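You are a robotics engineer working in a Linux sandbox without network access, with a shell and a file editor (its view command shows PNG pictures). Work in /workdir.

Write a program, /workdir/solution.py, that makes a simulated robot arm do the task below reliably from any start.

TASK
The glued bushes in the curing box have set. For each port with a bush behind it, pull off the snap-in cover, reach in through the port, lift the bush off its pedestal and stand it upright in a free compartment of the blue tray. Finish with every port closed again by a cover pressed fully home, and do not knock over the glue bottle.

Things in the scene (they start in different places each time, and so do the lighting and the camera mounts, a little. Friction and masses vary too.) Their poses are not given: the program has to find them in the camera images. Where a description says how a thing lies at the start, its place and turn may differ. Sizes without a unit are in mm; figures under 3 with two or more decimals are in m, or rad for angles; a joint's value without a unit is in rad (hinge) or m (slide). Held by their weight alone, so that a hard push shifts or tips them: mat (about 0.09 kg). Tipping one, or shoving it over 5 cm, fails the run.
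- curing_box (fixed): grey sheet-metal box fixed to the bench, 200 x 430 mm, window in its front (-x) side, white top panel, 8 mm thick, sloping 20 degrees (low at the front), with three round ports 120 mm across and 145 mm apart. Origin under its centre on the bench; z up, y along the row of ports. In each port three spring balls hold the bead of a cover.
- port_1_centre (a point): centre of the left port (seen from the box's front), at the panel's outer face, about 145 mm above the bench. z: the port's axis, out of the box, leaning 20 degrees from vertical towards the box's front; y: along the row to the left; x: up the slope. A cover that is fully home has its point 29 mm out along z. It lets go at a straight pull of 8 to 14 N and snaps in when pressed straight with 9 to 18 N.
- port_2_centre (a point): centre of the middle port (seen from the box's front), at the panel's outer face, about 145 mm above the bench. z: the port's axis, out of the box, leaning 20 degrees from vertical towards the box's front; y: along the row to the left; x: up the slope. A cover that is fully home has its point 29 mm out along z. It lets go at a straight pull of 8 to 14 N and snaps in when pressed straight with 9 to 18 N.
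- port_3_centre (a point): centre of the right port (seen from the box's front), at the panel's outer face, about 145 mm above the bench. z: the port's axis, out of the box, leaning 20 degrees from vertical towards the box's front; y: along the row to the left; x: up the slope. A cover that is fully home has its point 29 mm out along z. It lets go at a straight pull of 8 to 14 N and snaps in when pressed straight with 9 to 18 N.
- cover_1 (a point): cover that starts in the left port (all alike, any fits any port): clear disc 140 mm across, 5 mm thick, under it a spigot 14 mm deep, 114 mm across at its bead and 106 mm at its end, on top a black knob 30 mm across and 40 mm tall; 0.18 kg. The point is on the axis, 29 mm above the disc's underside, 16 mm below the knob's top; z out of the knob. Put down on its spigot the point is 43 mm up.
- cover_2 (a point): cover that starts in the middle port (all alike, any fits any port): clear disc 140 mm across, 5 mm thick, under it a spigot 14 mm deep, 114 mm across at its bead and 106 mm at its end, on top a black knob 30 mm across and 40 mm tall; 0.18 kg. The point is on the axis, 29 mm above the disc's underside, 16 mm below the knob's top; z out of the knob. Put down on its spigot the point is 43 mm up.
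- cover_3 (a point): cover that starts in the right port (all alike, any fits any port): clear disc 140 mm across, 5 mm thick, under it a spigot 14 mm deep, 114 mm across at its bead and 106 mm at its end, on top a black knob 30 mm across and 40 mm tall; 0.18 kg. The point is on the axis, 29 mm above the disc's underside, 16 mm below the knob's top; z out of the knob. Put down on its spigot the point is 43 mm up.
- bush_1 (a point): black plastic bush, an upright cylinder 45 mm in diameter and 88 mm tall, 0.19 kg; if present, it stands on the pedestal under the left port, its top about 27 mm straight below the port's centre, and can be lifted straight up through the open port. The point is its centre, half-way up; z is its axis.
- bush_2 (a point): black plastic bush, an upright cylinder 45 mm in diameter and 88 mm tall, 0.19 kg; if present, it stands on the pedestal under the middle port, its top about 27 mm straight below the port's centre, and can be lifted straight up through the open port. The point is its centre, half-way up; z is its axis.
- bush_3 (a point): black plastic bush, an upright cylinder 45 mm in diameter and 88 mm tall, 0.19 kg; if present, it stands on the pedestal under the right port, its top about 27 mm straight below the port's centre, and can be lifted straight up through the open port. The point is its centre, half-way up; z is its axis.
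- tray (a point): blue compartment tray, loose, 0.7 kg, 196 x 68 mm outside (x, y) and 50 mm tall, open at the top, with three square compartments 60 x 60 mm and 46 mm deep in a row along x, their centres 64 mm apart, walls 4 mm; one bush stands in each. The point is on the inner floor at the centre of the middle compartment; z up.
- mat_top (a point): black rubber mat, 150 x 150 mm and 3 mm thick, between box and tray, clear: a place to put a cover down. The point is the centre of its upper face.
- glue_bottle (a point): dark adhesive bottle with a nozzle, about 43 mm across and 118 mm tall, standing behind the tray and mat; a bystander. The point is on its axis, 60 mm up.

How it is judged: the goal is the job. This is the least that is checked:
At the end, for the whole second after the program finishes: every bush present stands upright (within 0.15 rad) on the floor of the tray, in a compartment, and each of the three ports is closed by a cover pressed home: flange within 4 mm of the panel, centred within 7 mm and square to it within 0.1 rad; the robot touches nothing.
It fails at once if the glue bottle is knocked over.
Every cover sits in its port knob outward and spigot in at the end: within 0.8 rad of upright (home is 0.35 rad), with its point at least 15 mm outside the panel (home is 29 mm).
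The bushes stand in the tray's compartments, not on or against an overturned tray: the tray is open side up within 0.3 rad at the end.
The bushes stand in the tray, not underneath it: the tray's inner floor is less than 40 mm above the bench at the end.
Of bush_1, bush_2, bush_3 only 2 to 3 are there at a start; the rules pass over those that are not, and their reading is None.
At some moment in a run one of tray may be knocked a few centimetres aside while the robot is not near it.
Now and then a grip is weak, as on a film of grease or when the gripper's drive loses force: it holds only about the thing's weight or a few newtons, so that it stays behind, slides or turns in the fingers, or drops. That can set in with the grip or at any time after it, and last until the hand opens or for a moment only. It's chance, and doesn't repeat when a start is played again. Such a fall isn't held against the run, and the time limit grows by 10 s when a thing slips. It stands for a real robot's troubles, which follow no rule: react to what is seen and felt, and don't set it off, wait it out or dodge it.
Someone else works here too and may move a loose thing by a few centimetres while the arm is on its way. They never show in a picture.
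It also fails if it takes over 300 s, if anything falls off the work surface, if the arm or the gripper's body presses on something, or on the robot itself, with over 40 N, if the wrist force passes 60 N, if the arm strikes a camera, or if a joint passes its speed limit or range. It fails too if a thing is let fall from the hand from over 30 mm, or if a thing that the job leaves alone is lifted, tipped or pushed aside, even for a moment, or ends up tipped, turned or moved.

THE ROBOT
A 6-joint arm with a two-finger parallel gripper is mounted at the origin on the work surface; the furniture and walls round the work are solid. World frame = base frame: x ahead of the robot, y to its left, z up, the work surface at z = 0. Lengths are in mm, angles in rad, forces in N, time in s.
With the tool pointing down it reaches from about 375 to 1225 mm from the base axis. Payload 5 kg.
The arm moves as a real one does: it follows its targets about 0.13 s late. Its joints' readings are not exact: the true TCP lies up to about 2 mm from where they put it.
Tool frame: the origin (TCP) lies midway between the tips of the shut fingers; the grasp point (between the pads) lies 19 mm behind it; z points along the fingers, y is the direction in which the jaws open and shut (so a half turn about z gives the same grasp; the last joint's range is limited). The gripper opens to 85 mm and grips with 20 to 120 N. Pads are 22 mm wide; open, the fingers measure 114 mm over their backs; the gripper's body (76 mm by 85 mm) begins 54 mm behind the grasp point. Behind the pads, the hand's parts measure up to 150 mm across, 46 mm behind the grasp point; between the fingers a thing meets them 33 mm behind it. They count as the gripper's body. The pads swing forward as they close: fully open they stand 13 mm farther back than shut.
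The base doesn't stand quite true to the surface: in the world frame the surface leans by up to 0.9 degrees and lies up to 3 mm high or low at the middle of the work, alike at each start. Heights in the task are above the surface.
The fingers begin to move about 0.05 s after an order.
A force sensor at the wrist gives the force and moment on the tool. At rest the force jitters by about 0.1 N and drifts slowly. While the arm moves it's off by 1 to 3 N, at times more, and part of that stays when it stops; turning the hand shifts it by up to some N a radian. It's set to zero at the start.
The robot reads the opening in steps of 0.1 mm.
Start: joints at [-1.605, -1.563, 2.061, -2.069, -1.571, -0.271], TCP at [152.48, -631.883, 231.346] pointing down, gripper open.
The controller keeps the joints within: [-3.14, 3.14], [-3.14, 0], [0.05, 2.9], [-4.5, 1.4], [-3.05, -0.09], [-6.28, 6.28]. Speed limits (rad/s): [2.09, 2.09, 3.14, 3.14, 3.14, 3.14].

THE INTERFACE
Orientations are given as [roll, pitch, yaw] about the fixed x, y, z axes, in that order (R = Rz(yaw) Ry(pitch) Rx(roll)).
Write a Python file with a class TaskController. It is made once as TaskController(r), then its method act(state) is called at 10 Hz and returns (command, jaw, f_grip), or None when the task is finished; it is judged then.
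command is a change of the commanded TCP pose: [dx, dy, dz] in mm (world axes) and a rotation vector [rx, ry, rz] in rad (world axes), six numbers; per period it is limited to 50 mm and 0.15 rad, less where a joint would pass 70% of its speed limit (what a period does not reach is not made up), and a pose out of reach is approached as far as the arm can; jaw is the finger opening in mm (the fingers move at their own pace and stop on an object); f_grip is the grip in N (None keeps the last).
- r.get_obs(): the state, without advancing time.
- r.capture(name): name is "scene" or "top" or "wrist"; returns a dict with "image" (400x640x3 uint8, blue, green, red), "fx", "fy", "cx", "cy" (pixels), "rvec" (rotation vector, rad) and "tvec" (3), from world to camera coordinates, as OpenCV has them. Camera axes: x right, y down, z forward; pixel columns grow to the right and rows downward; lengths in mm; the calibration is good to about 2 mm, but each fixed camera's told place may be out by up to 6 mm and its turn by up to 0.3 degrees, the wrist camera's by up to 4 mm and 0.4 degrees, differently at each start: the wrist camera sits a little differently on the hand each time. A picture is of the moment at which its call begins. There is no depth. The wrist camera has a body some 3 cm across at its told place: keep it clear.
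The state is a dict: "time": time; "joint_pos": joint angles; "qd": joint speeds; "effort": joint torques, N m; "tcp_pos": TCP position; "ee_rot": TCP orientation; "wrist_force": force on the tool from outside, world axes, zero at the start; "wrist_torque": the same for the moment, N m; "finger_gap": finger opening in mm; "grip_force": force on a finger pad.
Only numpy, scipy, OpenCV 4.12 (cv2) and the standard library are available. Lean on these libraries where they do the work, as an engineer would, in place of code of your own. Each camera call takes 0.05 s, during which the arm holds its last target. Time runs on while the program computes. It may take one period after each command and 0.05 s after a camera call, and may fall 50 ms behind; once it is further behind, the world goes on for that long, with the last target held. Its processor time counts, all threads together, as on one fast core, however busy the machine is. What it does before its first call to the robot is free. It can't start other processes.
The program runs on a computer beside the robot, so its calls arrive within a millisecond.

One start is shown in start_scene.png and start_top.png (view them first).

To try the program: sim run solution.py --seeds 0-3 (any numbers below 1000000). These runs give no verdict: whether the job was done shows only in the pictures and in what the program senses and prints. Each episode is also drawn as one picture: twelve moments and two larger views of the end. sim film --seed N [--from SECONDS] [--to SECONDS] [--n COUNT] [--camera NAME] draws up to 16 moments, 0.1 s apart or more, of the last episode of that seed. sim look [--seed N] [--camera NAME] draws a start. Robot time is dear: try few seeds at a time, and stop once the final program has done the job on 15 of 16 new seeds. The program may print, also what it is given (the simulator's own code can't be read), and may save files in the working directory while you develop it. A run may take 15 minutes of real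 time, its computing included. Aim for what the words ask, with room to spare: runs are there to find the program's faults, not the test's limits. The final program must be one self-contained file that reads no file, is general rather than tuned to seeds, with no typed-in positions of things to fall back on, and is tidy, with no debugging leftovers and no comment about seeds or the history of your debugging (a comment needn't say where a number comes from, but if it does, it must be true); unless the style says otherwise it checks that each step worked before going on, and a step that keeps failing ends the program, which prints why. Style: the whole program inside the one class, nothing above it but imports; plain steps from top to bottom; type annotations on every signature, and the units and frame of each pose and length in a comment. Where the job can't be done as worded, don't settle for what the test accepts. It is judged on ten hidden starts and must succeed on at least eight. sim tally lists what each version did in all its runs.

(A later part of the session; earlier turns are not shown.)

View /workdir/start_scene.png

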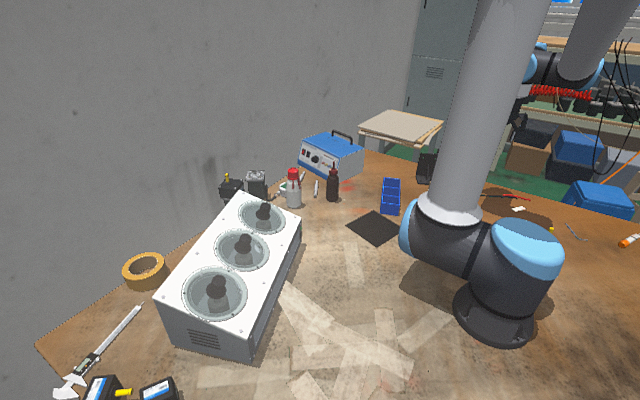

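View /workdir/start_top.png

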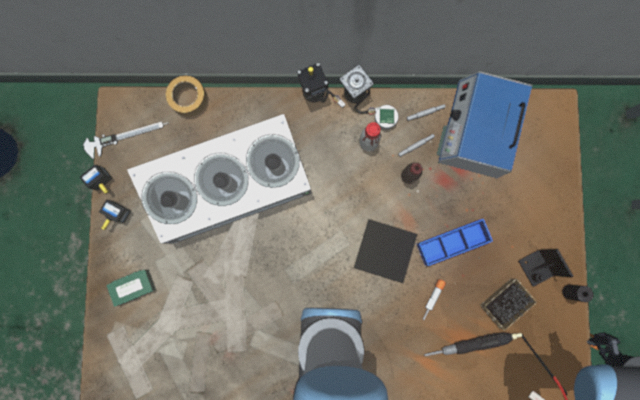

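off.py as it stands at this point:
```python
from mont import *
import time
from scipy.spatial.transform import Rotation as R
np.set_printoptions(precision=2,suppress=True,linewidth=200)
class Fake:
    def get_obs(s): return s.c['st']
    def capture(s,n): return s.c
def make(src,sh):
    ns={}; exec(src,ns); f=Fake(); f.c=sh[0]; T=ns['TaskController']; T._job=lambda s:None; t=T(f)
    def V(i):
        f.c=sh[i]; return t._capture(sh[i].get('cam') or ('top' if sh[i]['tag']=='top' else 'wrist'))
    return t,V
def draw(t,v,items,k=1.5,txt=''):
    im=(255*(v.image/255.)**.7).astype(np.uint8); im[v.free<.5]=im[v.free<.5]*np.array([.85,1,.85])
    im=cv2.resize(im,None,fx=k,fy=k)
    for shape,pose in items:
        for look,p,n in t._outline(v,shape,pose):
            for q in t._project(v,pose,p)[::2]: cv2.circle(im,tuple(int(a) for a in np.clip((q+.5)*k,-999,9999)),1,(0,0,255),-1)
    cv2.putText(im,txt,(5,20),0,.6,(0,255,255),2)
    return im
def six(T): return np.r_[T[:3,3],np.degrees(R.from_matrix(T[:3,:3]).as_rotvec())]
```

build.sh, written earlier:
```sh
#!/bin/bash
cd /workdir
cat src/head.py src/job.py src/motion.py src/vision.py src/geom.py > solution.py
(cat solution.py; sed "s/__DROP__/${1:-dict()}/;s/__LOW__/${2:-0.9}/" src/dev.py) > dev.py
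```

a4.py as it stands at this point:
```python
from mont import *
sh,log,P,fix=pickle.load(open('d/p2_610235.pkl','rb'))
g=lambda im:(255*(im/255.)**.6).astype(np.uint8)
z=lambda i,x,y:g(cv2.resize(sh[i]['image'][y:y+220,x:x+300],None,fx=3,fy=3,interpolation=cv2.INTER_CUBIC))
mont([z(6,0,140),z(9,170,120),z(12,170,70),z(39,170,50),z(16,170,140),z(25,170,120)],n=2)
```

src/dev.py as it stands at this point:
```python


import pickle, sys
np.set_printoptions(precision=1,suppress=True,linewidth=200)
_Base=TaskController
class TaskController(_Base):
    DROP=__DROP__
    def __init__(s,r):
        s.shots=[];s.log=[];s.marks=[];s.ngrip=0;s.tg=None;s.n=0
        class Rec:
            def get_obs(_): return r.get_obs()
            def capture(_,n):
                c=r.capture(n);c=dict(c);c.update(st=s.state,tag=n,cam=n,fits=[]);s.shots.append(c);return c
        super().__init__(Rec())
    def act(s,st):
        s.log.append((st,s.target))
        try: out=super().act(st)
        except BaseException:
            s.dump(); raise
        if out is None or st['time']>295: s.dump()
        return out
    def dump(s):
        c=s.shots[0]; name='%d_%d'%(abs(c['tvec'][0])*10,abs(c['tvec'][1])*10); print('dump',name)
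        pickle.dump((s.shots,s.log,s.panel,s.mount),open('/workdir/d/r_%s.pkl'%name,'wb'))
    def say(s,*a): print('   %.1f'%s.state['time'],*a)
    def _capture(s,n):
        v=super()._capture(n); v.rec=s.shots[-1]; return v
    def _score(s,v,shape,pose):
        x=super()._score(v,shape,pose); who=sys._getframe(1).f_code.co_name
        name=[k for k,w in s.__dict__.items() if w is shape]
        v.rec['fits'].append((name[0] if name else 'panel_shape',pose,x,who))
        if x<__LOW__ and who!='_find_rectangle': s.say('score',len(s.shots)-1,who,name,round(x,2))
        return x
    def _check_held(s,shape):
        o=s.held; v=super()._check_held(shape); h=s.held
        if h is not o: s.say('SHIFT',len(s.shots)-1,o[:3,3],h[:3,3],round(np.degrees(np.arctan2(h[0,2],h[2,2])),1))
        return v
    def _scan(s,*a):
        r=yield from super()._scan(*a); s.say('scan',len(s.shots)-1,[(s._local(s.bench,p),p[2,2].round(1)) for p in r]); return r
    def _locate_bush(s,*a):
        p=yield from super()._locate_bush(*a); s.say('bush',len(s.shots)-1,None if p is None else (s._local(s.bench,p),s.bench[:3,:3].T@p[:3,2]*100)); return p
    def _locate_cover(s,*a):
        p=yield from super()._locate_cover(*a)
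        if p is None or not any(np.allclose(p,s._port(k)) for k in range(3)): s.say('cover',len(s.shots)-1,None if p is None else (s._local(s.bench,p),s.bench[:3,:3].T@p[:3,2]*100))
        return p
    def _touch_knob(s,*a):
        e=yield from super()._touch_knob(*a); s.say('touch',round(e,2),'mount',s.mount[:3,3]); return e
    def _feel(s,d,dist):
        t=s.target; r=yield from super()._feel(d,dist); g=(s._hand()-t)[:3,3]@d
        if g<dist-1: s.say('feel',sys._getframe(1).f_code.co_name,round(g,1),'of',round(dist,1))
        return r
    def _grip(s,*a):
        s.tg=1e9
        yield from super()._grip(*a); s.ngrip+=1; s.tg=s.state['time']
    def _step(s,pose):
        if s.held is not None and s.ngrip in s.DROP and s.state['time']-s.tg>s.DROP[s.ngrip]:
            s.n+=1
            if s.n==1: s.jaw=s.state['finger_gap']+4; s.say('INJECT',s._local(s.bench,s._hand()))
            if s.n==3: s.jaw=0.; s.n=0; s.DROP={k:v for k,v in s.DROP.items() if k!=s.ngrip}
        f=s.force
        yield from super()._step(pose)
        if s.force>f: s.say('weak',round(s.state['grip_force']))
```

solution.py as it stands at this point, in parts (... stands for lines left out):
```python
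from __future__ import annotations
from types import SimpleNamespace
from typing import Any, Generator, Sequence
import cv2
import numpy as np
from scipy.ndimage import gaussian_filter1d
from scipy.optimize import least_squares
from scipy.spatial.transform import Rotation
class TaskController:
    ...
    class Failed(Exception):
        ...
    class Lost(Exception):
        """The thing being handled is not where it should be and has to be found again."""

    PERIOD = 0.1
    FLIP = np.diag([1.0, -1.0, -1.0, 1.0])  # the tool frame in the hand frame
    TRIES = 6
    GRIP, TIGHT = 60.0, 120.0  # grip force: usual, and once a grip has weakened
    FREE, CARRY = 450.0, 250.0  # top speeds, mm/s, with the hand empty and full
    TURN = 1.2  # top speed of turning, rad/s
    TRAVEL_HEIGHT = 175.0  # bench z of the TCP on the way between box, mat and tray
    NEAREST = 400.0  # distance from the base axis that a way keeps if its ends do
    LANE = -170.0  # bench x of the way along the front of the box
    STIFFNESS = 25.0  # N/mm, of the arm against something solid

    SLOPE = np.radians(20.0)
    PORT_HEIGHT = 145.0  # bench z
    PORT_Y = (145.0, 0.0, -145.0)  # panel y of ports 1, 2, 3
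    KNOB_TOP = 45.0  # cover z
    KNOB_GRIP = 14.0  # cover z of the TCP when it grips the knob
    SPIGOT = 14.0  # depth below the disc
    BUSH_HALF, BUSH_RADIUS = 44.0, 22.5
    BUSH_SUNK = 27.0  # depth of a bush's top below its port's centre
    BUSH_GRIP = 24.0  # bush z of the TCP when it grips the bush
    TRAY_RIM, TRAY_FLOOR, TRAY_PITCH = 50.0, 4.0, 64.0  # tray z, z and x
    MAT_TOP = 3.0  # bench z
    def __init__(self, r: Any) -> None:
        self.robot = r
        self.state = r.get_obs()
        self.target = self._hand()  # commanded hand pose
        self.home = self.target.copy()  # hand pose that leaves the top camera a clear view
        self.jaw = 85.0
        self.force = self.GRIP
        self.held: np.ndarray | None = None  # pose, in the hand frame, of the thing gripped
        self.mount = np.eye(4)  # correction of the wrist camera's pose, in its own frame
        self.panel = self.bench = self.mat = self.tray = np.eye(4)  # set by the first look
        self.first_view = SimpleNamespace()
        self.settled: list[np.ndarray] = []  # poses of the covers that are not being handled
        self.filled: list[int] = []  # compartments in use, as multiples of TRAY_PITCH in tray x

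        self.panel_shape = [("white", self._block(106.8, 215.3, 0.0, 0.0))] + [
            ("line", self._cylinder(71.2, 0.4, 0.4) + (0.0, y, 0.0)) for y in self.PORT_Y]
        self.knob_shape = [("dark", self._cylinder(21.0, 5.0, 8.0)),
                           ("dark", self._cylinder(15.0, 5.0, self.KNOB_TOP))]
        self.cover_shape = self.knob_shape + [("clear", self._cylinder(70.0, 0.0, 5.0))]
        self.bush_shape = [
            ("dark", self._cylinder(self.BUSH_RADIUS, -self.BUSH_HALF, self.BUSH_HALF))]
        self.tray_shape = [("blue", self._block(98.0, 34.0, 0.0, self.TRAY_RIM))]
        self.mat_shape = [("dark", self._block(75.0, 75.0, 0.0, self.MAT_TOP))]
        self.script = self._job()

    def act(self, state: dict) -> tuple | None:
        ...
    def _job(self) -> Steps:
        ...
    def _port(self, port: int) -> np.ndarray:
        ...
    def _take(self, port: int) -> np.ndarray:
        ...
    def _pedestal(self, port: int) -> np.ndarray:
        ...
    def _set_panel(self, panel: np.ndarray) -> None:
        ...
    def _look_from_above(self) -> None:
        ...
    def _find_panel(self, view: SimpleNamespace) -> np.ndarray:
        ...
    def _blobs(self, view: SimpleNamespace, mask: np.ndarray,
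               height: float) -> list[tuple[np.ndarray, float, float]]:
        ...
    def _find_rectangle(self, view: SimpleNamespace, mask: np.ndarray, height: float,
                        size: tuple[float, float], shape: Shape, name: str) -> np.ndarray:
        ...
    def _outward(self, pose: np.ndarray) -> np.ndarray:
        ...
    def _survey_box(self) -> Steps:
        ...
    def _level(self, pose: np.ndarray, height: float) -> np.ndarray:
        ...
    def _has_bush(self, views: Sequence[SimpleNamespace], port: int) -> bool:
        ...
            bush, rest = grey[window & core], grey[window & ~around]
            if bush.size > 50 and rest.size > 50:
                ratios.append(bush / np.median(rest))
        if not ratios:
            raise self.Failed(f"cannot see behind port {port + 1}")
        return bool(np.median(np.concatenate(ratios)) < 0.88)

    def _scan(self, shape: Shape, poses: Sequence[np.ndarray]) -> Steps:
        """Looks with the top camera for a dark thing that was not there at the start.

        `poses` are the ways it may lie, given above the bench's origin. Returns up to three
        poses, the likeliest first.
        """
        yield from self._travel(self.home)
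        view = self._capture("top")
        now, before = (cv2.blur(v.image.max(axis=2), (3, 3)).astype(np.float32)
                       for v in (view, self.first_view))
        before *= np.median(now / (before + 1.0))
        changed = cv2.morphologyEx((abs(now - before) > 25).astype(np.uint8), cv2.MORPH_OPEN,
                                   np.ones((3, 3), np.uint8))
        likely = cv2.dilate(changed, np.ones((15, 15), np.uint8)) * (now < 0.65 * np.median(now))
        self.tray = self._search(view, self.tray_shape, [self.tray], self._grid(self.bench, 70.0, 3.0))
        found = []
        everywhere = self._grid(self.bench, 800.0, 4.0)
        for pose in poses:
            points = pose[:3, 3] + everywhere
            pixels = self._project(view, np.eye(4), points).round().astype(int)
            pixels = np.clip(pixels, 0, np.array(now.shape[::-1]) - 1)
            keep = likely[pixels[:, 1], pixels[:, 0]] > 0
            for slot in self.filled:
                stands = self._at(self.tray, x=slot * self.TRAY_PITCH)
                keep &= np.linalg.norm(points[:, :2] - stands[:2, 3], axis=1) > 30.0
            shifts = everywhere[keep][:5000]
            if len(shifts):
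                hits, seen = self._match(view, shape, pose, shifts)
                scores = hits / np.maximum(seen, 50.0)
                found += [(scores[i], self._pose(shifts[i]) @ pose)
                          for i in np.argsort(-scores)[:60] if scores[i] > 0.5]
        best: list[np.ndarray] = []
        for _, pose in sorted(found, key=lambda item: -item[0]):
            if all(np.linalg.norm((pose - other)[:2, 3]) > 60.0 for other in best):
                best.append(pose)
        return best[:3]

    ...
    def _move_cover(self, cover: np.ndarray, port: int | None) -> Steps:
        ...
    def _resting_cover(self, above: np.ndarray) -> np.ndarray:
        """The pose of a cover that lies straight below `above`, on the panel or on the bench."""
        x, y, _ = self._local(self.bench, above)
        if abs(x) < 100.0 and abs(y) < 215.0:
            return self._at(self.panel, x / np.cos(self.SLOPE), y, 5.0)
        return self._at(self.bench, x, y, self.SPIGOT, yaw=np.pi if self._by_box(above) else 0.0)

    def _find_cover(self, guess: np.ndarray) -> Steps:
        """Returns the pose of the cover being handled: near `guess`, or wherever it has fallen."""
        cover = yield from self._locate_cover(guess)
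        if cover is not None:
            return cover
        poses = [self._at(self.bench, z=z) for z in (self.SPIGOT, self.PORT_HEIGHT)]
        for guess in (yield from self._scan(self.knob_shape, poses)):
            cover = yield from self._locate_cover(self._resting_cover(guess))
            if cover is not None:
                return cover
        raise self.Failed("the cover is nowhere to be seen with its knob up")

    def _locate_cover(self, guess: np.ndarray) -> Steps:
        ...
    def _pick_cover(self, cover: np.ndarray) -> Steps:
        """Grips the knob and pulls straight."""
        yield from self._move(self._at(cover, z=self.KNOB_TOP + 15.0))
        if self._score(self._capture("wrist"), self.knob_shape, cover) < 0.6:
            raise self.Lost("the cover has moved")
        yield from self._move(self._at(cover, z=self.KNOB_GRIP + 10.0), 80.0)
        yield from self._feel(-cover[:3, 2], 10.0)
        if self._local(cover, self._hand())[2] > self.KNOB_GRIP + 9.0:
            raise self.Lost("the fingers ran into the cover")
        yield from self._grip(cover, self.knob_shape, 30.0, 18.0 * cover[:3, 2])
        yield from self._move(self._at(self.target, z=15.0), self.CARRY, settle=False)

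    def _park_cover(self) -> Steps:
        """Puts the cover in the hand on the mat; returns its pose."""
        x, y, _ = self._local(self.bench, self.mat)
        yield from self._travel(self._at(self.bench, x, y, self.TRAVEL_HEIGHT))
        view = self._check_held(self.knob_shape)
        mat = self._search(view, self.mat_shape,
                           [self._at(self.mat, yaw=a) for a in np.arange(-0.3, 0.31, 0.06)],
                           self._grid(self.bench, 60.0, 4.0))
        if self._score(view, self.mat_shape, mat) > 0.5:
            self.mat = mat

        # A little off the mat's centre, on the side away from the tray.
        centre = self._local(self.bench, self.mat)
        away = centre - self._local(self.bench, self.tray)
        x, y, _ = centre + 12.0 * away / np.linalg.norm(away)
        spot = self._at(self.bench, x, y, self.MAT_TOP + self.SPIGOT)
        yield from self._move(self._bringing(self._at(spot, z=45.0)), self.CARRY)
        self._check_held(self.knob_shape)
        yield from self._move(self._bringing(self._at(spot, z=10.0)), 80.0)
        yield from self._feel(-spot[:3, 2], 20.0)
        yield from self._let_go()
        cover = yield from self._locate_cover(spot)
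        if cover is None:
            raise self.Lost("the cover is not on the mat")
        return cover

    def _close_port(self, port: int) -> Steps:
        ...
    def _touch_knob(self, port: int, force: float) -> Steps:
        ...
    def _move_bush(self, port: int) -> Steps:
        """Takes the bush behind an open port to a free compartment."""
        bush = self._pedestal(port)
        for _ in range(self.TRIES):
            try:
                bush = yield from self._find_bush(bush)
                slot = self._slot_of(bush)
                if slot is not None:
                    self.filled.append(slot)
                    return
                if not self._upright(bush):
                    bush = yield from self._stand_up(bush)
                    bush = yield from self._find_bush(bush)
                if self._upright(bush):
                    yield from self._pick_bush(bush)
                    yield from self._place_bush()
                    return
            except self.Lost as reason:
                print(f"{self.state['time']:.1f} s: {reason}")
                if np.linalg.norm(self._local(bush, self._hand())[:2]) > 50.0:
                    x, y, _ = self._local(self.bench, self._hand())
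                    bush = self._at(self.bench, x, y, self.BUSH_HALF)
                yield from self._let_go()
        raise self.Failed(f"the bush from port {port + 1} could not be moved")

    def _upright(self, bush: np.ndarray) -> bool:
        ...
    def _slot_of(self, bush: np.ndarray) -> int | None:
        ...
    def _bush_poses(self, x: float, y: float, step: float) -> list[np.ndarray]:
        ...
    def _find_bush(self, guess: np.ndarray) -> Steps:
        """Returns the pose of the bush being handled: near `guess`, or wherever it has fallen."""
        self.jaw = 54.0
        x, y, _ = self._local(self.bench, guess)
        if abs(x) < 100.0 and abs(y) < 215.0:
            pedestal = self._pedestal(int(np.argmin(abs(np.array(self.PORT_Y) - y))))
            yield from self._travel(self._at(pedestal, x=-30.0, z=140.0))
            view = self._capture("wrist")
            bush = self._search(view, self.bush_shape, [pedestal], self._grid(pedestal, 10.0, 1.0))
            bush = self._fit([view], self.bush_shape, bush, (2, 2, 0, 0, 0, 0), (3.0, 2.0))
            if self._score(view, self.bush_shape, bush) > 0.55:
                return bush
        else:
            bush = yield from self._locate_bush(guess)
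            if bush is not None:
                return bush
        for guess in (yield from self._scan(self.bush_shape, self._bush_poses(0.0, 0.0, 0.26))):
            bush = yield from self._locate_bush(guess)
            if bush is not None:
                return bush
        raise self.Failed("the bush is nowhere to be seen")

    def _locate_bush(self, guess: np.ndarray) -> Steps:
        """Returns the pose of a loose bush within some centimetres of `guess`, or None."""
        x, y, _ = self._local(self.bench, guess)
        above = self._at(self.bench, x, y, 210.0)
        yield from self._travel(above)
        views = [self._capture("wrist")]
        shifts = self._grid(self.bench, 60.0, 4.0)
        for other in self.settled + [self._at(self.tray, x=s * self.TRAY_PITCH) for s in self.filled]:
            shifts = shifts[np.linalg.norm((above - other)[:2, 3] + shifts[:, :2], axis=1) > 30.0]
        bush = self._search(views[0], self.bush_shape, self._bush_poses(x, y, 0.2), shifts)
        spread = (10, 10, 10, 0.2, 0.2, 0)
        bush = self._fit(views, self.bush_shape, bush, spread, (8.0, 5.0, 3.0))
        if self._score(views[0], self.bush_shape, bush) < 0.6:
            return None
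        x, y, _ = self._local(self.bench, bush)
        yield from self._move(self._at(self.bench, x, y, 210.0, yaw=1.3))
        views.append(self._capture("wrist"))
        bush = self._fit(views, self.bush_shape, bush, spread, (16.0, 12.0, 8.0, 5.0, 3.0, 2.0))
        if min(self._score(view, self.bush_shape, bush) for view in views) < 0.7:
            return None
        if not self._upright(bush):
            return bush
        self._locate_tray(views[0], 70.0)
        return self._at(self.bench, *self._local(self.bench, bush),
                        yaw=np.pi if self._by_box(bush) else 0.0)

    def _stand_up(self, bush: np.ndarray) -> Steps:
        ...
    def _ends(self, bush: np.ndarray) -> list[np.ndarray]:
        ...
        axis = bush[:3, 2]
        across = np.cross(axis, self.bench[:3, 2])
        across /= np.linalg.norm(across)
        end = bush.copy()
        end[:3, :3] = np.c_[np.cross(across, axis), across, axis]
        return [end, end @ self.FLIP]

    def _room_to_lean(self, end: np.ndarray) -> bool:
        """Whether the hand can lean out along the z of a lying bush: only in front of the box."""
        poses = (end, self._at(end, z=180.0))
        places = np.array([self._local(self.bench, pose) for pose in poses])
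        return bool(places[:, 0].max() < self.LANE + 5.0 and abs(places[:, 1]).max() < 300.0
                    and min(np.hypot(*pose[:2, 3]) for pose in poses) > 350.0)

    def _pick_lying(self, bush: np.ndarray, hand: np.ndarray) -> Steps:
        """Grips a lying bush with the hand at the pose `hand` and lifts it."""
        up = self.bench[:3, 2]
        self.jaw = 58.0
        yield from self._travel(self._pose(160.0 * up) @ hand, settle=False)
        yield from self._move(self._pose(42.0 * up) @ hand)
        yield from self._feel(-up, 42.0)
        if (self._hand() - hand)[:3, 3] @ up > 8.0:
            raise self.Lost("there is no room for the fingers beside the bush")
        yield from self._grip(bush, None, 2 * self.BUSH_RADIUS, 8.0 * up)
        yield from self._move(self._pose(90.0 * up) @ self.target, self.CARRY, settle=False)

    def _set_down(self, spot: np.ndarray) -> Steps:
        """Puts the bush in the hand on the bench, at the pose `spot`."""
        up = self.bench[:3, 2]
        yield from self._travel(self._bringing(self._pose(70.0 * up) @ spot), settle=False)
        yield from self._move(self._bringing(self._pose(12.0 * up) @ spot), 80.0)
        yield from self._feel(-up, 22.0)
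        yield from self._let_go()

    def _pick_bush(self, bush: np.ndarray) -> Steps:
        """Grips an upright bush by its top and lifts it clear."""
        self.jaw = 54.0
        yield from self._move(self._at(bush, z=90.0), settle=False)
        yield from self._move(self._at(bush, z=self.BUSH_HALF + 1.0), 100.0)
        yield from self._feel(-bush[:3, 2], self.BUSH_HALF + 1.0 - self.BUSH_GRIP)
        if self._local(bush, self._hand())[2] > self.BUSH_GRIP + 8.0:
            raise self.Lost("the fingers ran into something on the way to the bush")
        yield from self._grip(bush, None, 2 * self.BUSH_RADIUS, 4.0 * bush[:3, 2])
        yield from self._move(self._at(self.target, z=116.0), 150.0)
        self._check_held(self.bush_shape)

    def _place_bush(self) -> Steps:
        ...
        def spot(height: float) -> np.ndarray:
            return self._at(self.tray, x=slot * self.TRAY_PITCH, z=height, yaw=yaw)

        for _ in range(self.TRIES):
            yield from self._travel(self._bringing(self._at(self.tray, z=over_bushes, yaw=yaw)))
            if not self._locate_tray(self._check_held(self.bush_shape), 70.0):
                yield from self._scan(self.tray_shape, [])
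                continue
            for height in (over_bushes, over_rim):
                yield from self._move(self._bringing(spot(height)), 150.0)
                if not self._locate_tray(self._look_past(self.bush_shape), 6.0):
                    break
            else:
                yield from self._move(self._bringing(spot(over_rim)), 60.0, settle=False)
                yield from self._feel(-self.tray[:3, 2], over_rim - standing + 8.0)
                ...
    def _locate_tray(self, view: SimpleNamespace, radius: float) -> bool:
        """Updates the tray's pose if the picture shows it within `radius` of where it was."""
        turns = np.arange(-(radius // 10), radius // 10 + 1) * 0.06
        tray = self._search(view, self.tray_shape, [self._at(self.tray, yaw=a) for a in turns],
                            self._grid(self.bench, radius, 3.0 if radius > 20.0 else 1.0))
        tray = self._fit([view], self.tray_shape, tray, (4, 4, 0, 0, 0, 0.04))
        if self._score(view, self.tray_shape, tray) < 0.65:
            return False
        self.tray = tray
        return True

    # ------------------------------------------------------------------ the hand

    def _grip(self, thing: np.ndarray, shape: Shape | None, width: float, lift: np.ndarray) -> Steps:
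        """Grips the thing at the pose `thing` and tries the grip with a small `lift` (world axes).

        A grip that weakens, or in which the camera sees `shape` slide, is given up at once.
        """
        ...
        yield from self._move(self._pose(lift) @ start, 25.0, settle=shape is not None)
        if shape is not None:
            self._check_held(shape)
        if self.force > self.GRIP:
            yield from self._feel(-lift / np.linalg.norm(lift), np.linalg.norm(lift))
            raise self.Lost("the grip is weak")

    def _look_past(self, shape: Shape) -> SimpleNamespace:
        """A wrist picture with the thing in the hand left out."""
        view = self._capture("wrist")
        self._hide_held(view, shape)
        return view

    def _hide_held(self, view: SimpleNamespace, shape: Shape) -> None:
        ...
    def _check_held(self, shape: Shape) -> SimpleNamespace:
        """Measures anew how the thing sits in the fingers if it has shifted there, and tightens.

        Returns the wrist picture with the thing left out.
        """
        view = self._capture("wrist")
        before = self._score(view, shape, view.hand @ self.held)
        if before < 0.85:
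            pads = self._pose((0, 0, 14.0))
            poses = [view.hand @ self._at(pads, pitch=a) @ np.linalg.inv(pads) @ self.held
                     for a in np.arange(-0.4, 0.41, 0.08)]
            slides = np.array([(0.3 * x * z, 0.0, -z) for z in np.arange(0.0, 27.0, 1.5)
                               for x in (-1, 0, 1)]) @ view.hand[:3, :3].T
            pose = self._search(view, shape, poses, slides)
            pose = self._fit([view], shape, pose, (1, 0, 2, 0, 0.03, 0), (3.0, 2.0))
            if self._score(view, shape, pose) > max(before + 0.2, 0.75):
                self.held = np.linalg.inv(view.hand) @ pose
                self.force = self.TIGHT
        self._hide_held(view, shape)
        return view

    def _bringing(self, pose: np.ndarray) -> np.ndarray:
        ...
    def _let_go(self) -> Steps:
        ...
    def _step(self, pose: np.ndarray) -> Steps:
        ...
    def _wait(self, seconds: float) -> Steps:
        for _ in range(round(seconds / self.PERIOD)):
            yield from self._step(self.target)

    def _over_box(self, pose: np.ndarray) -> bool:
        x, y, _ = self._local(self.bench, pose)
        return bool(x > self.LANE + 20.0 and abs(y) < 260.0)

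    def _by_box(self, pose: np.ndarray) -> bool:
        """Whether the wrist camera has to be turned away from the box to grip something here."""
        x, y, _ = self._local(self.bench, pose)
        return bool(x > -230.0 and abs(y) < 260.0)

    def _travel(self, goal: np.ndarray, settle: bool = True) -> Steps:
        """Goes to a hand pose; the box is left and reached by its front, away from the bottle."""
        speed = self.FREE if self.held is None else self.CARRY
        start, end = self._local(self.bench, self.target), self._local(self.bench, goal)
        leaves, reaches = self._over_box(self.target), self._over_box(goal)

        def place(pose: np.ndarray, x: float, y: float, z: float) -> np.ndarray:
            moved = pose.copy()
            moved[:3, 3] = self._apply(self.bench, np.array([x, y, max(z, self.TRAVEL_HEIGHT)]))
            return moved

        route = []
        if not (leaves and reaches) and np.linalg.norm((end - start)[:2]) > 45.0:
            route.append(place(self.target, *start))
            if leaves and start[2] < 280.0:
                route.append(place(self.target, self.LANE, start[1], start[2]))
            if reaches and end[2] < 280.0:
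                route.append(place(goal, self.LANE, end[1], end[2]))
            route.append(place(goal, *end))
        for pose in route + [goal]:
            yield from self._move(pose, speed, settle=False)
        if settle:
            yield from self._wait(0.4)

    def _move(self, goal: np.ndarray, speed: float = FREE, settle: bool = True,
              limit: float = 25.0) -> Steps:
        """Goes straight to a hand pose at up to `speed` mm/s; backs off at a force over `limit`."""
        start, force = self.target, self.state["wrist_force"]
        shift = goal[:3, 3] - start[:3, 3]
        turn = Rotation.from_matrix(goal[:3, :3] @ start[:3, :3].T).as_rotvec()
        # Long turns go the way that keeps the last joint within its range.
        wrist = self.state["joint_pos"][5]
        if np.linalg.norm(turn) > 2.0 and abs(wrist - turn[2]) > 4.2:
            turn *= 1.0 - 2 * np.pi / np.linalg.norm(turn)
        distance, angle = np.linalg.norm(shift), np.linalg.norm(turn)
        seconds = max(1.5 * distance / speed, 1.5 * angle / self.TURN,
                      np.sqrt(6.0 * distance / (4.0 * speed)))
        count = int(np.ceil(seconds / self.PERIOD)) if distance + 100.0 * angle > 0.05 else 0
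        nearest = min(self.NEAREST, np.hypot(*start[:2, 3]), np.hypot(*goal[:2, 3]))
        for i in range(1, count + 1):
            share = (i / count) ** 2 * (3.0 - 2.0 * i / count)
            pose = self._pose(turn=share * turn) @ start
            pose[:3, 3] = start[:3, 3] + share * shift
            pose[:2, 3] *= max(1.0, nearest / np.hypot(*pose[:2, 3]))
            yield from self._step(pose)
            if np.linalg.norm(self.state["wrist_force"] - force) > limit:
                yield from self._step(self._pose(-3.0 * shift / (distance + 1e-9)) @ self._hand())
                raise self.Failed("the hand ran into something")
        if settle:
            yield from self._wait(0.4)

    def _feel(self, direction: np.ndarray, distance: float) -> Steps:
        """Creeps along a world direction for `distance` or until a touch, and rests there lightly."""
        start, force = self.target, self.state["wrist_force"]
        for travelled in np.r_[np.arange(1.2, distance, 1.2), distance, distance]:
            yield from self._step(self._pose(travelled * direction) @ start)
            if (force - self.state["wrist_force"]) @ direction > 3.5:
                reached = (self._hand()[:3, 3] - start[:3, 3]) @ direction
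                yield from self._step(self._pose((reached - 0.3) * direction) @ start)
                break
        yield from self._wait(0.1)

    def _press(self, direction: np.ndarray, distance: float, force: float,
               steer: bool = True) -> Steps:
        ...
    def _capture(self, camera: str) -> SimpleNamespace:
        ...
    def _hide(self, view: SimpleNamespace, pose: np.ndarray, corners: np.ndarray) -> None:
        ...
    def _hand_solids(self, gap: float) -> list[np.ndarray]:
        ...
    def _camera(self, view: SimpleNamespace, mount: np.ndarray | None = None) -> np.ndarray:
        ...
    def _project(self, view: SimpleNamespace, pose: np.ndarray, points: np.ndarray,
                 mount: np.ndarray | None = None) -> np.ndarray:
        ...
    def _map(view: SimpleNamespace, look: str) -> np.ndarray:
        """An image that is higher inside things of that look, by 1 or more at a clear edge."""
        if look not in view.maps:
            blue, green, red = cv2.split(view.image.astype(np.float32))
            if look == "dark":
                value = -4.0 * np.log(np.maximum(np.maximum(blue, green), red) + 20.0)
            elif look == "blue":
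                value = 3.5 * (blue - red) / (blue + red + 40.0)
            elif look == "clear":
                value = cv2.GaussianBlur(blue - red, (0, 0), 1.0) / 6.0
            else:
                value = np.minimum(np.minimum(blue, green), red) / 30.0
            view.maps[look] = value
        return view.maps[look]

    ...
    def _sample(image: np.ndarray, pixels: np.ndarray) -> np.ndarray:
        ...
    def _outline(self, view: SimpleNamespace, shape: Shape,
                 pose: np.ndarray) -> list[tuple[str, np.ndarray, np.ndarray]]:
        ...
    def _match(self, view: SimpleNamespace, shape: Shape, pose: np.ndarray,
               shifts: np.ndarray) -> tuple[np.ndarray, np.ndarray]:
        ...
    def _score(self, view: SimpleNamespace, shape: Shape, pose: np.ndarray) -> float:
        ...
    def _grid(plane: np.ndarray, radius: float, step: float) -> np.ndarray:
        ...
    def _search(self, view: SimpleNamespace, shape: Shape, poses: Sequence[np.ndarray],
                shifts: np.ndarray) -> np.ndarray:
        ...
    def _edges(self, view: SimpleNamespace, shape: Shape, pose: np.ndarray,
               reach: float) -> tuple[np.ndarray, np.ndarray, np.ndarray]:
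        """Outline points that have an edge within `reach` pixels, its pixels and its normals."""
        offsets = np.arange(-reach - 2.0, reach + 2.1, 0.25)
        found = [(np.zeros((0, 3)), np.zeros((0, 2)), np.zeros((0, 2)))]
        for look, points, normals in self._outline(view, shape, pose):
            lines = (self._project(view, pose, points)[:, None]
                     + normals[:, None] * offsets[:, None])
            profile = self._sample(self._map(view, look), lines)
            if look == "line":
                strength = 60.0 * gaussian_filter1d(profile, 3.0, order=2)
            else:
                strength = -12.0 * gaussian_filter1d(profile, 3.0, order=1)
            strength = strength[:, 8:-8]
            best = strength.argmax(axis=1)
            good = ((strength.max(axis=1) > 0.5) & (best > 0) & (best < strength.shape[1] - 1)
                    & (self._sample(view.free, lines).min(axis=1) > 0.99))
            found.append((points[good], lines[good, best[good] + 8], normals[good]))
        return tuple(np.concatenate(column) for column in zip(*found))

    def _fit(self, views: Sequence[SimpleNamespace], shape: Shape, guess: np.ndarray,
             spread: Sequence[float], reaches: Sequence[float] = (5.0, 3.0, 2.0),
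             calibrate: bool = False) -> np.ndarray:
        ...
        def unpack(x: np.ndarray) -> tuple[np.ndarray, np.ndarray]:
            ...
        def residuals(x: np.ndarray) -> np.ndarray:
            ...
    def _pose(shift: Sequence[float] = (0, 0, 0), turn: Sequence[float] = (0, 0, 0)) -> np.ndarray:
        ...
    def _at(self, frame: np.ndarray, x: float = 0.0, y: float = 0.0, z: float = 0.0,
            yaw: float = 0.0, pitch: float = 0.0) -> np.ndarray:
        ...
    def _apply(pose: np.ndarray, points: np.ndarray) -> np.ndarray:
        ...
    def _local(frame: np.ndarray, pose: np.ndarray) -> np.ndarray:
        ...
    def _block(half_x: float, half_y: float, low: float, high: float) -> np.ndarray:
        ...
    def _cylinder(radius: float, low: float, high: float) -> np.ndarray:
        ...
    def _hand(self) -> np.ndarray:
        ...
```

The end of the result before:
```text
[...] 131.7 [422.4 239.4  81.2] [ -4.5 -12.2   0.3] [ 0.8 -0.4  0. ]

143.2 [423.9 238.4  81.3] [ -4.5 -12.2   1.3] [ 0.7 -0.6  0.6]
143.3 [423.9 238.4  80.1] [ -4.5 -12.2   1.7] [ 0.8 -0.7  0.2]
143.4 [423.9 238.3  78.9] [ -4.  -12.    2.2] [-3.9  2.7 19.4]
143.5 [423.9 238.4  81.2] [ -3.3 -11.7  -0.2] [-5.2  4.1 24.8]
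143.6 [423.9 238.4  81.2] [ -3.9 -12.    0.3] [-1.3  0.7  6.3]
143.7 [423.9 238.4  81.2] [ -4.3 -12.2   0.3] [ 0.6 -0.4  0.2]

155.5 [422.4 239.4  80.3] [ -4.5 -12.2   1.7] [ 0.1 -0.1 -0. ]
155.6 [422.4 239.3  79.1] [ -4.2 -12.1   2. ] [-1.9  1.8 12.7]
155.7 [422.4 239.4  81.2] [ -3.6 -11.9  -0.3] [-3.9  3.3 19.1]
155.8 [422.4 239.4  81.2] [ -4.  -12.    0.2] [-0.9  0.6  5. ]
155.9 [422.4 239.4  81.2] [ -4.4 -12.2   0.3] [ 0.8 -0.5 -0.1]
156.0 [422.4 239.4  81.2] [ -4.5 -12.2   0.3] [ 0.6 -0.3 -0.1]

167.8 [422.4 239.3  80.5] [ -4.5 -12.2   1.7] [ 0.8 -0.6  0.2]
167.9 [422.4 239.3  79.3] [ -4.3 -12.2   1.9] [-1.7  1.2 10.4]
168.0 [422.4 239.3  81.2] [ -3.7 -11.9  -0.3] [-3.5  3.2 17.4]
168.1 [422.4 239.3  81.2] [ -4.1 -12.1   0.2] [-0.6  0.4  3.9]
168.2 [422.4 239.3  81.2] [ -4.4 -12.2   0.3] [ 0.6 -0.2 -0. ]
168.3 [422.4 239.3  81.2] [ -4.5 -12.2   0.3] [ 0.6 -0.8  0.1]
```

```bash
cd /workdir; cat > a6.py <<'E'
from off import *
src=open('solution.py').read()
sh,log,P,M=pickle.load(open('d/r_212_5612.pkl','rb'))
for name,s in(('log',src),('lin',src.replace('-4.0 * np.log(np.maximum(np.maximum(blue, green), red) + 20.0)','-np.maximum(np.maximum(blue, green), red)/28')),('sqrt',src.replace('-4.0 * np.log(np.maximum(np.maximum(blue, green), red) + 20.0)','-np.sqrt(np.maximum(np.maximum(blue, green), red))*.7'))):
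    t,V=make(s,sh); t.mount=M; t._set_panel(P); print(name)
    for r,h in((22.5,44),(22,44),(21.5,43.5)):
        shp=[('dark',t._cylinder(r,-h,h))]
        for ii in((18,19),(20,21),(25,26)):
            g=sh[ii[1]]['fits'][-1][1]
            print(t._local(t.bench,t._fit([V(i) for i in ii],shp,g,(10,10,10,.2,.2,0))),end='')
        print()
    for i in (8,13):
        g=sh[i]['fits'][0][1]; print(t._local(t.bench,t._fit([V(i)],t.cover_shape,g,(5,5,5,.1,.1,0))),t._local(t.bench,t._fit([V(i)],t.knob_shape,g,(5,5,15,.0,.0,0))))
sh,log,P,fix=pickle.load(open('d/p2_610235.pkl','rb'))
t,V=make(src,sh); t.mount=t._pose((.24,3.64,-.79),np.radians([.18,-.06,-.2]))
for i in(14,30):
    v=V(i); g=t._at(v.hand,z=-23); c=t._fit([v],t.bush_shape,g,(2,1,0,0,0,0)); print(t._local(v.hand,c),t._score(v,t.bush_shape,c))
E
python3 a6.py
```

```text
log
[-242.52    3.11   15.39][-193.19   32.39   15.69][-190.27   26.94   39.28]
[-242.3     3.41   17.22][-192.98   32.57   17.79][-189.77   27.07   41.53]
[-241.83    3.7    20.2 ][-192.91   33.01   20.42][-189.04   26.87   44.37]
[-170.29 -123.05   11.58] [-170.17 -122.6    10.17]
[-238.02 -202.38   13.51] [-238.03 -202.33   13.75]
lin
[-242.21    3.38   17.26][-192.85   32.85   18.3 ][-189.73   27.12   40.65]
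[-242.03    3.55   18.84][-192.64   33.3    21.25][-188.96   26.83   42.84]
[-241.93    3.44   21.15][-192.83   33.39   22.13][-188.65   27.23   45.16]
[-170.31 -123.1    11.84] [-170.29 -123.12   12.54]
[-237.92 -202.38   13.73] [-237.6  -202.3    15.82]
sqrt
[-242.38    3.31   16.25][-193.08   32.54   16.53][-190.06   26.99   39.78]
[-242.25    3.5    17.97][-192.83   32.79   18.98][-189.02   26.37   42.05]
[-241.73    3.75   20.7 ][-192.81   33.14   21.41][-188.89   27.03   44.7 ]
[-170.3  -123.06   11.69] [-170.25 -122.74   10.86]
[-237.97 -202.4    13.64] [-237.85 -202.33   14.56]
[ -0.18  -0.32 -23.  ] 0.7971110534667969
[ -0.49  -0.42 -23.  ] 0.7693785095214843
```

```bash
cd /workdir; cat > ed.py <<'E'
def rep(s,a,b):
    assert s.count(a)==1,(a,s.count(a)); return s.replace(a,b)
def between(s,a,b,new):
    i=s.index(a); j=s.index(b,i) if b else len(s); return s[:i]+new+s[j:]
class F:
    def __init__(s,n): s.n='/workdir/src/%s.py'%n
    def __enter__(s): s.s=open(s.n).read(); return s
    def __exit__(s,e,*a):
        if e is None: open(s.n,'w').write(s.s)
    def rep(s,a,b): s.s=rep(s.s,a,b)
    def between(s,a,b,n): s.s=between(s.s,a,b,n)
E
python3 - <<'E'
from ed import *
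with F('head') as f:
    f.rep("450.0, 250.0","380.0, 250.0")
    f.rep("PORT_HEIGHT = 145.0  # bench z","PORT_HEIGHT = 148.0  # bench z, as measured by touching knob and mat")
    f.rep("self._cylinder(self.BUSH_RADIUS, -self.BUSH_HALF, self.BUSH_HALF))]","self._cylinder(self.BUSH_RADIUS - 0.5, -self.BUSH_HALF, self.BUSH_HALF))]")
with F('vision') as f:
    f.rep('''            if look == "line":
''','''            if look == "dark":  # back to plain brightness, in which blur does not move an edge
                profile = -np.exp(-profile / 4.0) / 20.0
            if look == "line":
''')
with F('motion') as f:
    f.between("    def _by_box","    def _travel",'''    def _has_room(self, hand: np.ndarray) -> bool:
        """Whether gripper, camera and wrist keep clear of box, covers and tray in this pose."""
        blocks = self._hand_solids(58.0) + [self._block(42.0, 46.0, 70.0, 330.0),
                                            self._block(24.0, 24.0, 120.0, 168.0) + (81.0, 0.0, 0.0)]
        grid = np.stack(np.meshgrid(*[np.linspace(0.0, 1.0, n) for n in (6, 6, 12)]), -1).reshape(-1, 3)
        points = self._apply(hand, np.vstack([b.min(0) + grid * np.ptp(b, axis=0) for b in blocks]))

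        def inside(frame: np.ndarray, half_x: float, half_y: float, top: float) -> bool:
            x, y, z = self._apply(np.linalg.inv(frame), points).T
            return bool(np.any((abs(x) < half_x) & (abs(y) < half_y) & (z < top)))

        x, y, z = self._apply(np.linalg.inv(self.bench), points).T
        in_box = (abs(x) < 105.0) & (abs(y) < 220.0) & (z < self.PORT_HEIGHT + 5.0 + x * np.tan(self.SLOPE))
        solids = [(self.tray, 100.0, 36.0, self.TRAY_RIM)]
        solids += [(self._at(self.tray, x=slot * self.TRAY_PITCH), 25.0, 25.0, 96.0) for slot in self.filled]
        solids += [(cover, 20.0, 20.0, self.KNOB_TOP + 5.0) for cover in self.settled]
        reach = min(np.hypot(*pose[:2, 3]) for pose in (hand, self._at(hand, z=310.0)))
        return bool(reach > 310.0 and not in_box.any() and not any(inside(*s) for s in solids))

''')
    f.rep('''        if settle:
            yield from self._wait(0.4)

    def _move(''','''        if settle:
            yield from self._settle()

    def _settle(self) -> Steps:
        """Waits for the arm to arrive, and makes up what the controller cut from the commands."""
        goal = self.target
        for _ in range(3):
            yield from self._wait(0.4)
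            miss = np.linalg.inv(goal) @ self._hand()
            if np.linalg.norm(miss[:3, 3]) < 1.0 and Rotation.from_matrix(miss[:3, :3]).magnitude() < 0.005:
                return
            yield from self._wait(0.3)
            self.target = self._hand()
            yield from self._move(goal, 80.0, settle=False)
        raise self.Failed("the arm does not reach its target")

    def _move(''')
    f.rep('''        if settle:
            yield from self._wait(0.4)

    def _feel(''','''        if settle:
            yield from self._settle()

    def _feel(''')
    f.rep('''        for travelled in np.r_[np.arange(1.2, distance, 1.2), distance, distance]:''','''        # The nearer the hand is to the base, the stiffer the arm and the smaller the step.
        step = np.clip(1.2 * (np.hypot(*start[:2, 3]) / 600.0) ** 2, 0.35, 1.2)
        for travelled in np.r_[np.arange(step, distance, step), distance, distance]:''')
with F('job') as f:
    f.rep(", yaw=np.pi if self._by_box(above) else 0.0)",")")
    f.rep('''        self.tray = self._search(view, self.tray_shape, [self.tray], self._grid(self.bench, 70.0, 3.0))
''','''        self._locate_tray(view, 110.0)
''')
    f.rep("self._at(spot, z=10.0)), 80.0)\n        yield from self._feel(-spot[:3, 2], 20.0)","self._at(spot, z=8.0)), 80.0)\n        yield from self._feel(-spot[:3, 2], 18.0)")
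    f.rep("self.KNOB_GRIP + 10.0), 80.0)\n        yield from self._feel(-cover[:3, 2], 10.0)","self.KNOB_GRIP + 8.0), 80.0)\n        yield from self._feel(-cover[:3, 2], 8.0)")
    f.rep('''        if self._local(cover, self._hand())[2] > self.KNOB_GRIP + 9.0:
            raise self.Lost("the fingers ran into the cover")
''','')
    f.between("        if not self._upright(bush):\n            return bush\n        self._locate_tray","    def _ends",'''        if np.linalg.norm(self._local(self.tray, bush)) < 180.0:
            self._locate_tray(views[0], 70.0)

        # Resting flat on the bench or in the tray fixes its height and its tilt.
        x, y, z = self._local(self.bench, bush)
        axis = self.bench[:3, :3].T @ bush[:3, 2]
        if self._upright(bush):
            return self._at(self.bench, x, y, np.clip(z, self.BUSH_HALF, None))
        if z < self.BUSH_RADIUS + 6.0:
            return self._at(self.bench, x, y, self.BUSH_RADIUS, np.arctan2(axis[1], axis[0]), -np.pi / 2)
        return bush

    def _stand_up(self, bush: np.ndarray) -> Steps:
        """Stands a lying bush upright in front of the box, or at least lays it there; returns where.

        The hand grips it leaning 45 degrees one way and sets it down leaning 45 degrees the other.
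        Where there is no room to lean, the bush is only carried to where there is.
        """
        place = self._at(self.bench, self.LANE - 20.0, 50.0)
        headings = (np.pi / 2, -np.pi / 2)
        standing = [self._at(place, z=self.BUSH_HALF, yaw=yaw) for yaw in headings]
        lying = [self._at(place, z=self.BUSH_RADIUS, yaw=yaw, pitch=-np.pi / 2) for yaw in headings]
        # Each grip: its place along the bush, the hand's lean from the bush's axis, its roll about it.
        grips = [(15.0, np.pi / 4, 0.0, standing)]
        grips += [(along, np.pi / 2 + lean, roll, lying) for roll in (0.0, 0.3, -0.3)
                  for lean in (0.0, -0.35, 0.35) for along in (0.0, -28.0, 28.0)]
        for along, lean, roll, spots in grips:
            grip = self._at(self._pose((0, 0, along), (0, 0, roll)), pitch=lean) @ self._pose((0, 0, -11.0))
            for end in self._ends(bush):
                spot = min(spots, key=lambda spot: Rotation.from_matrix(spot[:3, :3].T @ end[:3, :3]).magnitude())
                if self._has_room(end @ grip) and self._has_room(spot @ grip):
                    yield from self._pick_lying(end, end @ grip)
                    yield from self._set_down(spot)
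                    return spot
        raise self.Failed("the bush lies where the hand has no room to grip it")

''')
    f.between("    def _room_to_lean","    def _pick_lying","")
    f.rep('''        yield from self._move(self._pose(42.0 * up) @ hand)
        yield from self._feel(-up, 42.0)''','''        yield from self._move(self._pose(40.0 * up) @ hand, 150.0)
        yield from self._feel(-up, 40.0)''')
    f.rep("self._grip(bush, None, 2 * self.BUSH_RADIUS, 8.0 * up)","self._grip(bush, self.bush_shape, 2 * self.BUSH_RADIUS, 8.0 * up)")
    f.rep("self._grip(bush, None, 2 * self.BUSH_RADIUS, 4.0 * bush[:3, 2])","self._grip(bush, self.bush_shape, 2 * self.BUSH_RADIUS, 7.0 * bush[:3, 2])")
    f.rep("z=116.0","z=113.0")
    f.rep("self._pose(12.0 * up) @ spot), 80.0)\n        yield from self._feel(-up, 22.0)","self._pose(10.0 * up) @ spot), 80.0)\n        yield from self._feel(-up, 18.0)")
    f.rep('''        self.jaw = 54.0
        yield from self._move(self._at(bush, z=90.0), settle=False)
''','''        self.jaw = 54.0
        if not self._over_box(bush) or self._local(self.bench, bush)[0] < -100.0:
            turns = [self._at(bush, yaw=yaw) for yaw in (0.0, np.pi / 2, -np.pi / 2, np.pi)]
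            bush = next((turn for turn in turns if self._has_room(self._at(turn, z=self.BUSH_GRIP))), bush)
        yield from self._move(self._at(bush, z=90.0), settle=False)
''')
    f.rep("over_rim - standing + 8.0","over_rim - standing + 9.0")
    f.between("        turns = np.arange(-(radius","    # ------------------------------------------------------------------ the hand",'''        turns = np.arange(-(radius // 10), radius // 10 + 1) * 0.06
        tray = self._search(view, self.tray_shape, [self._at(self.tray, yaw=a) for a in turns],
                            self._grid(self.bench, radius, max(1.0, radius / 24.0)))
        for slot in self.filled:
            self._hide(view, self._at(tray, x=slot * self.TRAY_PITCH), self._cylinder(27.0, 50.0, 95.0))
        tray = self._fit([view], self.tray_shape, tray, (4, 4, 0, 0, 0, 0.04))
        if self._score(view, self.tray_shape, tray) < 0.7:
            return False
        self.tray = tray
        return True

''')
    f.between("    def _grip(","    def _look_past",'''    def _grip(self, thing: np.ndarray, shape: Shape, width: float, lift: np.ndarray) -> Steps:
        """Grips the thing at the pose `thing` and tries the grip with a small `lift` (world axes).

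        If the grip weakens or the thing slides meanwhile, it is put back to be gripped afresh.
        """
        self.jaw, self.force = 0.0, self.GRIP
        yield from self._wait(0.5)
        if abs(self.state["finger_gap"] - width) > 5.0:
            raise self.Lost("the fingers missed their grip")
        view = self._capture("wrist")
        expected = np.linalg.inv(view.hand) @ thing
        in_hand = [(look, self._apply(expected, corners)) for look, corners in shape]
        shifted = self._fit([view], in_hand, view.hand, (2, 2, 0, 0, 0, 0), (8.0, 5.0, 3.0))
        self.held = np.linalg.inv(view.hand) @ shifted @ expected
        yield from self._move(self._pose(lift) @ self.target, 25.0)
        self._check_held(shape)
        if self.force > self.GRIP:
            yield from self._feel(-lift / np.linalg.norm(lift), np.linalg.norm(lift))
            raise self.Lost("the grip is weak")

''')
    f.rep("max(before + 0.2, 0.75)","max(before + 0.2, 0.65)")
with F('dev') as f:
    f.rep("if out is None or st['time']>295: s.dump()","if out is None or st['time']>298 or np.linalg.norm(st['wrist_force'])>40: s.dump()")
    f.rep("yield from super()._grip(*a); s.ngrip+=1;","yield from super()._grip(*a); s.say('gripped',s.held[:3,3]); s.ngrip+=1;")
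E
grep -n "_scan(self" -A12 src/job.py | head -20
./build.sh "{1:2.2,3:2.8}" 0.75; time sim run dev.py --seeds 2-5
```

```text
160:    def _scan(self, shape: Shape, poses: Sequence[np.ndarray]) -> Steps:
161-        """Looks with the top camera for a dark thing that was not there at the start.
162-
163-        `poses` are the ways it may lie, given above the bench's origin. Returns up to three
164-        poses, the likeliest first.
165-        """
166-        yield from self._travel(self.home)
167-        view = self._capture("top")
168-        now, before = (cv2.blur(v.image.max(axis=2), (3, 3)).astype(np.float32)
169-                       for v in (view, self.first_view))
170-        before *= np.median(now / (before + 1.0))
171-        changed = cv2.morphologyEx((abs(now - before) > 25).astype(np.uint8), cv2.MORPH_OPEN,
172-                                   np.ones((3, 3), np.uint8))
--
228:        for guess in (yield from self._scan(self.knob_shape, poses)):
229-            cover = yield from self._locate_cover(self._resting_cover(guess))
230-            if cover is not None:
231-                return cover
232-        raise self.Failed("the cover is nowhere to be seen with its knob up")
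233-
seed 2: ran (72.54 s, 1.29 s of it while the program computed)
  peaks (forces smoothed over 0.04 s; joint_speed as a share of its limit): {'wrist_N': 35.08, 'joint_speed': 0.49}; upsets: ['tray knocked at 50.4 s']
  printed:
    Bushes behind ports [2, 3]
       15.0 touch 2.21 mount [-0.1  3.9 -2. ]
       21.2 gripped [  0.9   0.5 -14.2]
       23.5 INJECT [-199.1 -134.   178.6]
       23.6 weak 0
    23.9 s: the fingers lost what they held
       26.1 cover 9 (array([-216.4, -194.6,   17.5]), array([  0.,   0., 100.]))
       31.9 gripped [  0.1   0.2 -14.2]
       37.7 feel _park_cover 7.1 of 18.0
       39.7 cover 15 (array([-212.6, -164. ,   17.8]), array([  0.,   0., 100.]))
       48.0 gripped [ -0.    0.1 -24.4]
       50.8 INJECT [-162.3    0.7  220.9]
       50.9 weak 0
    51.3 s: the fingers lost what they held
       53.3 score 20 _locate_bush ['bush_shape'] 0.5
       53.3 bush 20 None
       57.3 scan 21 [(array([   8., -140.,   44.]), np.float64(1.0)), (array([-208., -164.,   44.]), np.float64(1.0)), (array([-132. ,  -92. ,   72.5]), np.float64(-0.0))]
       62.2 score 22 _locate_bush ['bush_shape'] 0.65
       64.4 score 23 <genexpr> ['bush_shape'] 0.72
       64.4 score 23 <genexpr> ['bush_shape'] 0.29
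       64.4 bush 23 None
       67.4 score 24 _locate_bush ['bush_shape'] 0.56
       67.4 bush 24 None
       68.9 score 25 _locate_bush ['bush_shape'] 0.74
       71.2 score 26 <genexpr> ['bush_shape'] 0.74
       71.2 bush 26 (array([-136.8,  -93.7,   37.7]), array([ 37.9,  88.2, -27.9]))
    Stopped at 71.2 s: the bush lies where the hand has no room to grip it
    dump 305_5551
seed 3: stopped at 39.66 s: the force at the wrist passed 60 N (39.66 s, 0.16 s of it while the program computed)
  peaks (forces smoothed over 0.04 s; joint_speed as a share of its limit): {'wrist_N': 63.18, 'joint_speed': 0.37}; upsets: ['tray was moved 25 mm at 34.6 s']
  printed:
    Bushes behind ports [1, 2, 3]
       15.4 touch 2.16 mount [-1.   1.6 -4.1]
       21.5 gripped [  0.6  -0.9 -14.2]
       23.7 INJECT [-189.7   39.2  186.6]
       23.8 weak 0
    24.1 s: the fingers lost what they held
       26.3 cover 9 (array([-175.9,   -0.5,   13.3]), array([ -0.,  -0., 100.]))
       32.4 gripped [ -0.3  -0.9 -14.2]
    dump 202_5509
seed 4: ran (179.29 s, 1.44 s of it while the program computed)
  peaks (forces smoothed over 0.04 s; joint_speed as a share of its limit): {'wrist_N': 28.37, 'joint_speed': 0.55}
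  printed:
    Bushes behind ports [2, 3]
       15.1 touch 2.15 mount [-1.1 -0.2 -0.2]
       21.2 gripped [  0.5  -0.5 -14.2]
       23.4 INJECT [-208.4 -106.6  182.8]
       23.6 weak 0
    23.9 s: the fingers lost what they held
       26.1 cover 9 (array([-171.5, -148.8,   17. ]), array([  0.,   0., 100.]))
       31.8 gripped [  1.3  -0.9 -14.3]
       38.1 feel _park_cover 6.5 of 18.0
       40.1 cover 15 (array([-229.9, -199. ,   18.1]), array([  0.,   0., 100.]))
       48.5 gripped [ -0.1  -0.5 -24.4]
       51.4 INJECT [-168.2    2.2  220.9]
       51.5 weak 0
    51.9 s: the fingers lost what they held
       53.9 score 20 _locate_bush ['bush_shape'] 0.41
       53.9 bush 20 None
       57.8 scan 21 [(array([-200. ,   84. ,   22.5]), np.float64(-0.0)), (array([-236., -196.,   44.]), np.float64(1.0)), (array([-312., -176.,   44.]), np.float64(1.0))]
       64.7 bush 23 (array([-199.1,   74.9,   22.5]), array([  9. , -99.6,   0. ]))
       74.6 gripped [13.  -0.   0.3]
       79.9 feel _set_down 4.4 of 18.0
       85.9 bush 27 (array([-191.6,   47.4,   46.1]), array([  0.,   0., 100.]))
       93.5 gripped [  0.1   0.  -24.4]
       109.2 feel _place_bush 58.2 of 67.0
       119.7 gripped [  0.1  -0.2 -14.2]
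       131.7 touch -0.41 mount [-0.9 -0.3  1.9]
       138.4 gripped [  0.4  -0.3 -24.4]
       153.3 feel _place_bush 58.3 of 67.0
       158.2 cover 49 (array([-230. , -199.1,   18.1]), array([  0.,   0., 100.]))
       164.0 gripped [  0.2  -0.6 -14.2]
       178.0 touch -0.84 mount [-0.9 -0.3  1.9]
    Done at 178.0 s: 2 bushes moved, all ports closed.
    dump 222_5751
seed 5: ran (192.43 s, 1.38 s of it while the program computed)
  peaks (forces smoothed over 0.04 s; joint_speed as a share of its limit): {'wrist_N': 58.09, 'joint_speed': 0.6}; upsets: ['tray knocked at 24.4 s']
  printed:
    Bushes behind ports [2, 3]
       15.3 touch 2.18 mount [ 0.  -1.4 -2.3]
       21.4 gripped [  0.6  -0.2 -14.2]
       23.7 INJECT [-213.  -121.8  182. ]
       23.8 weak 0
    24.1 s: the fingers lost what they held
       26.3 cover 9 (array([-176.4, -131.9,   15.1]), array([ -0.,   0., 100.]))
       31.7 weak 31
       32.0 score 12 _check_held ['knob_shape'] 0.26
       32.0 SHIFT 12 [ -0.1  -0.6 -14.2] [  0.4  -0.6 -33.4] -2.5
    34.6 s: the grip is weak
       36.6 cover 13 (array([-175.4, -132.5,   15.9]), array([ -0.,   0., 100.]))
       42.1 gripped [ -0.3  -0.6 -14.2]
    dump 212_5612
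       49.0 feel _park_cover 9.6 of 18.0
       51.0 cover 19 (array([-235. , -203.3,   16.8]), array([ -0.,   0., 100.]))
       59.3 gripped [  0.1  -0.  -24.4]
       62.1 INJECT [-162.2   -0.3  220.9]
       62.2 weak 0
    62.6 s: the fingers lost what they held
       64.6 score 24 _locate_bush ['bush_shape'] 0.56
       64.6 bush 24 None
       68.6 scan 25 [(array([-260. ,   60. ,   22.5]), np.float64(0.0)), (array([-312., -244.,   44.]), np.float64(1.0)), (array([-212., -284.,   44.]), np.float64(1.0))]
       76.3 bush 27 (array([-261.7,   60.4,   22.5]), array([ 80.6, -59.2,  -0. ]))
       88.3 gripped [11.8 -0.5  0.1]
       95.5 feel _set_down 5.5 of 18.0
       101.4 bush 31 (array([-191. ,   48.1,   45. ]), array([ -0.,   0., 100.]))
       109.0 gripped [ -0.3   0.1 -24.4]
       122.6 feel _place_bush 59.5 of 67.0
       133.3 gripped [  0.8  -0.8 -14.2]
       145.4 touch -0.4 mount [ 0.2 -1.8 -0.2]
       152.1 gripped [  0.7   0.  -24.4]
       165.8 feel _place_bush 59.2 of 67.0
       167.8 score 52 _place_bush ['bush_shape'] 0.75
       171.1 cover 53 (array([-234.9, -203.3,   16.7]), array([ -0.,   0., 100.]))
       177.0 gripped [ -0.   -0.4 -14.2]
       191.1 touch -1.07 mount [ 0.2 -1.8 -0.2]
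    Done at 191.1 s: 2 bushes moved, all ports closed.
    dump 212_5612
seed 2 drawn, picture: /workdir/pics/film_14_2.png
seed 3 drawn, picture: /workdir/pics/film_14_3.png
seed 4 drawn, picture: /workdir/pics/film_14_4.png
seed 5 drawn, picture: /workdir/pics/film_14_5.png
4 run

real	8m8.325s
user	0m0.061s
sys	0m0.016s
```

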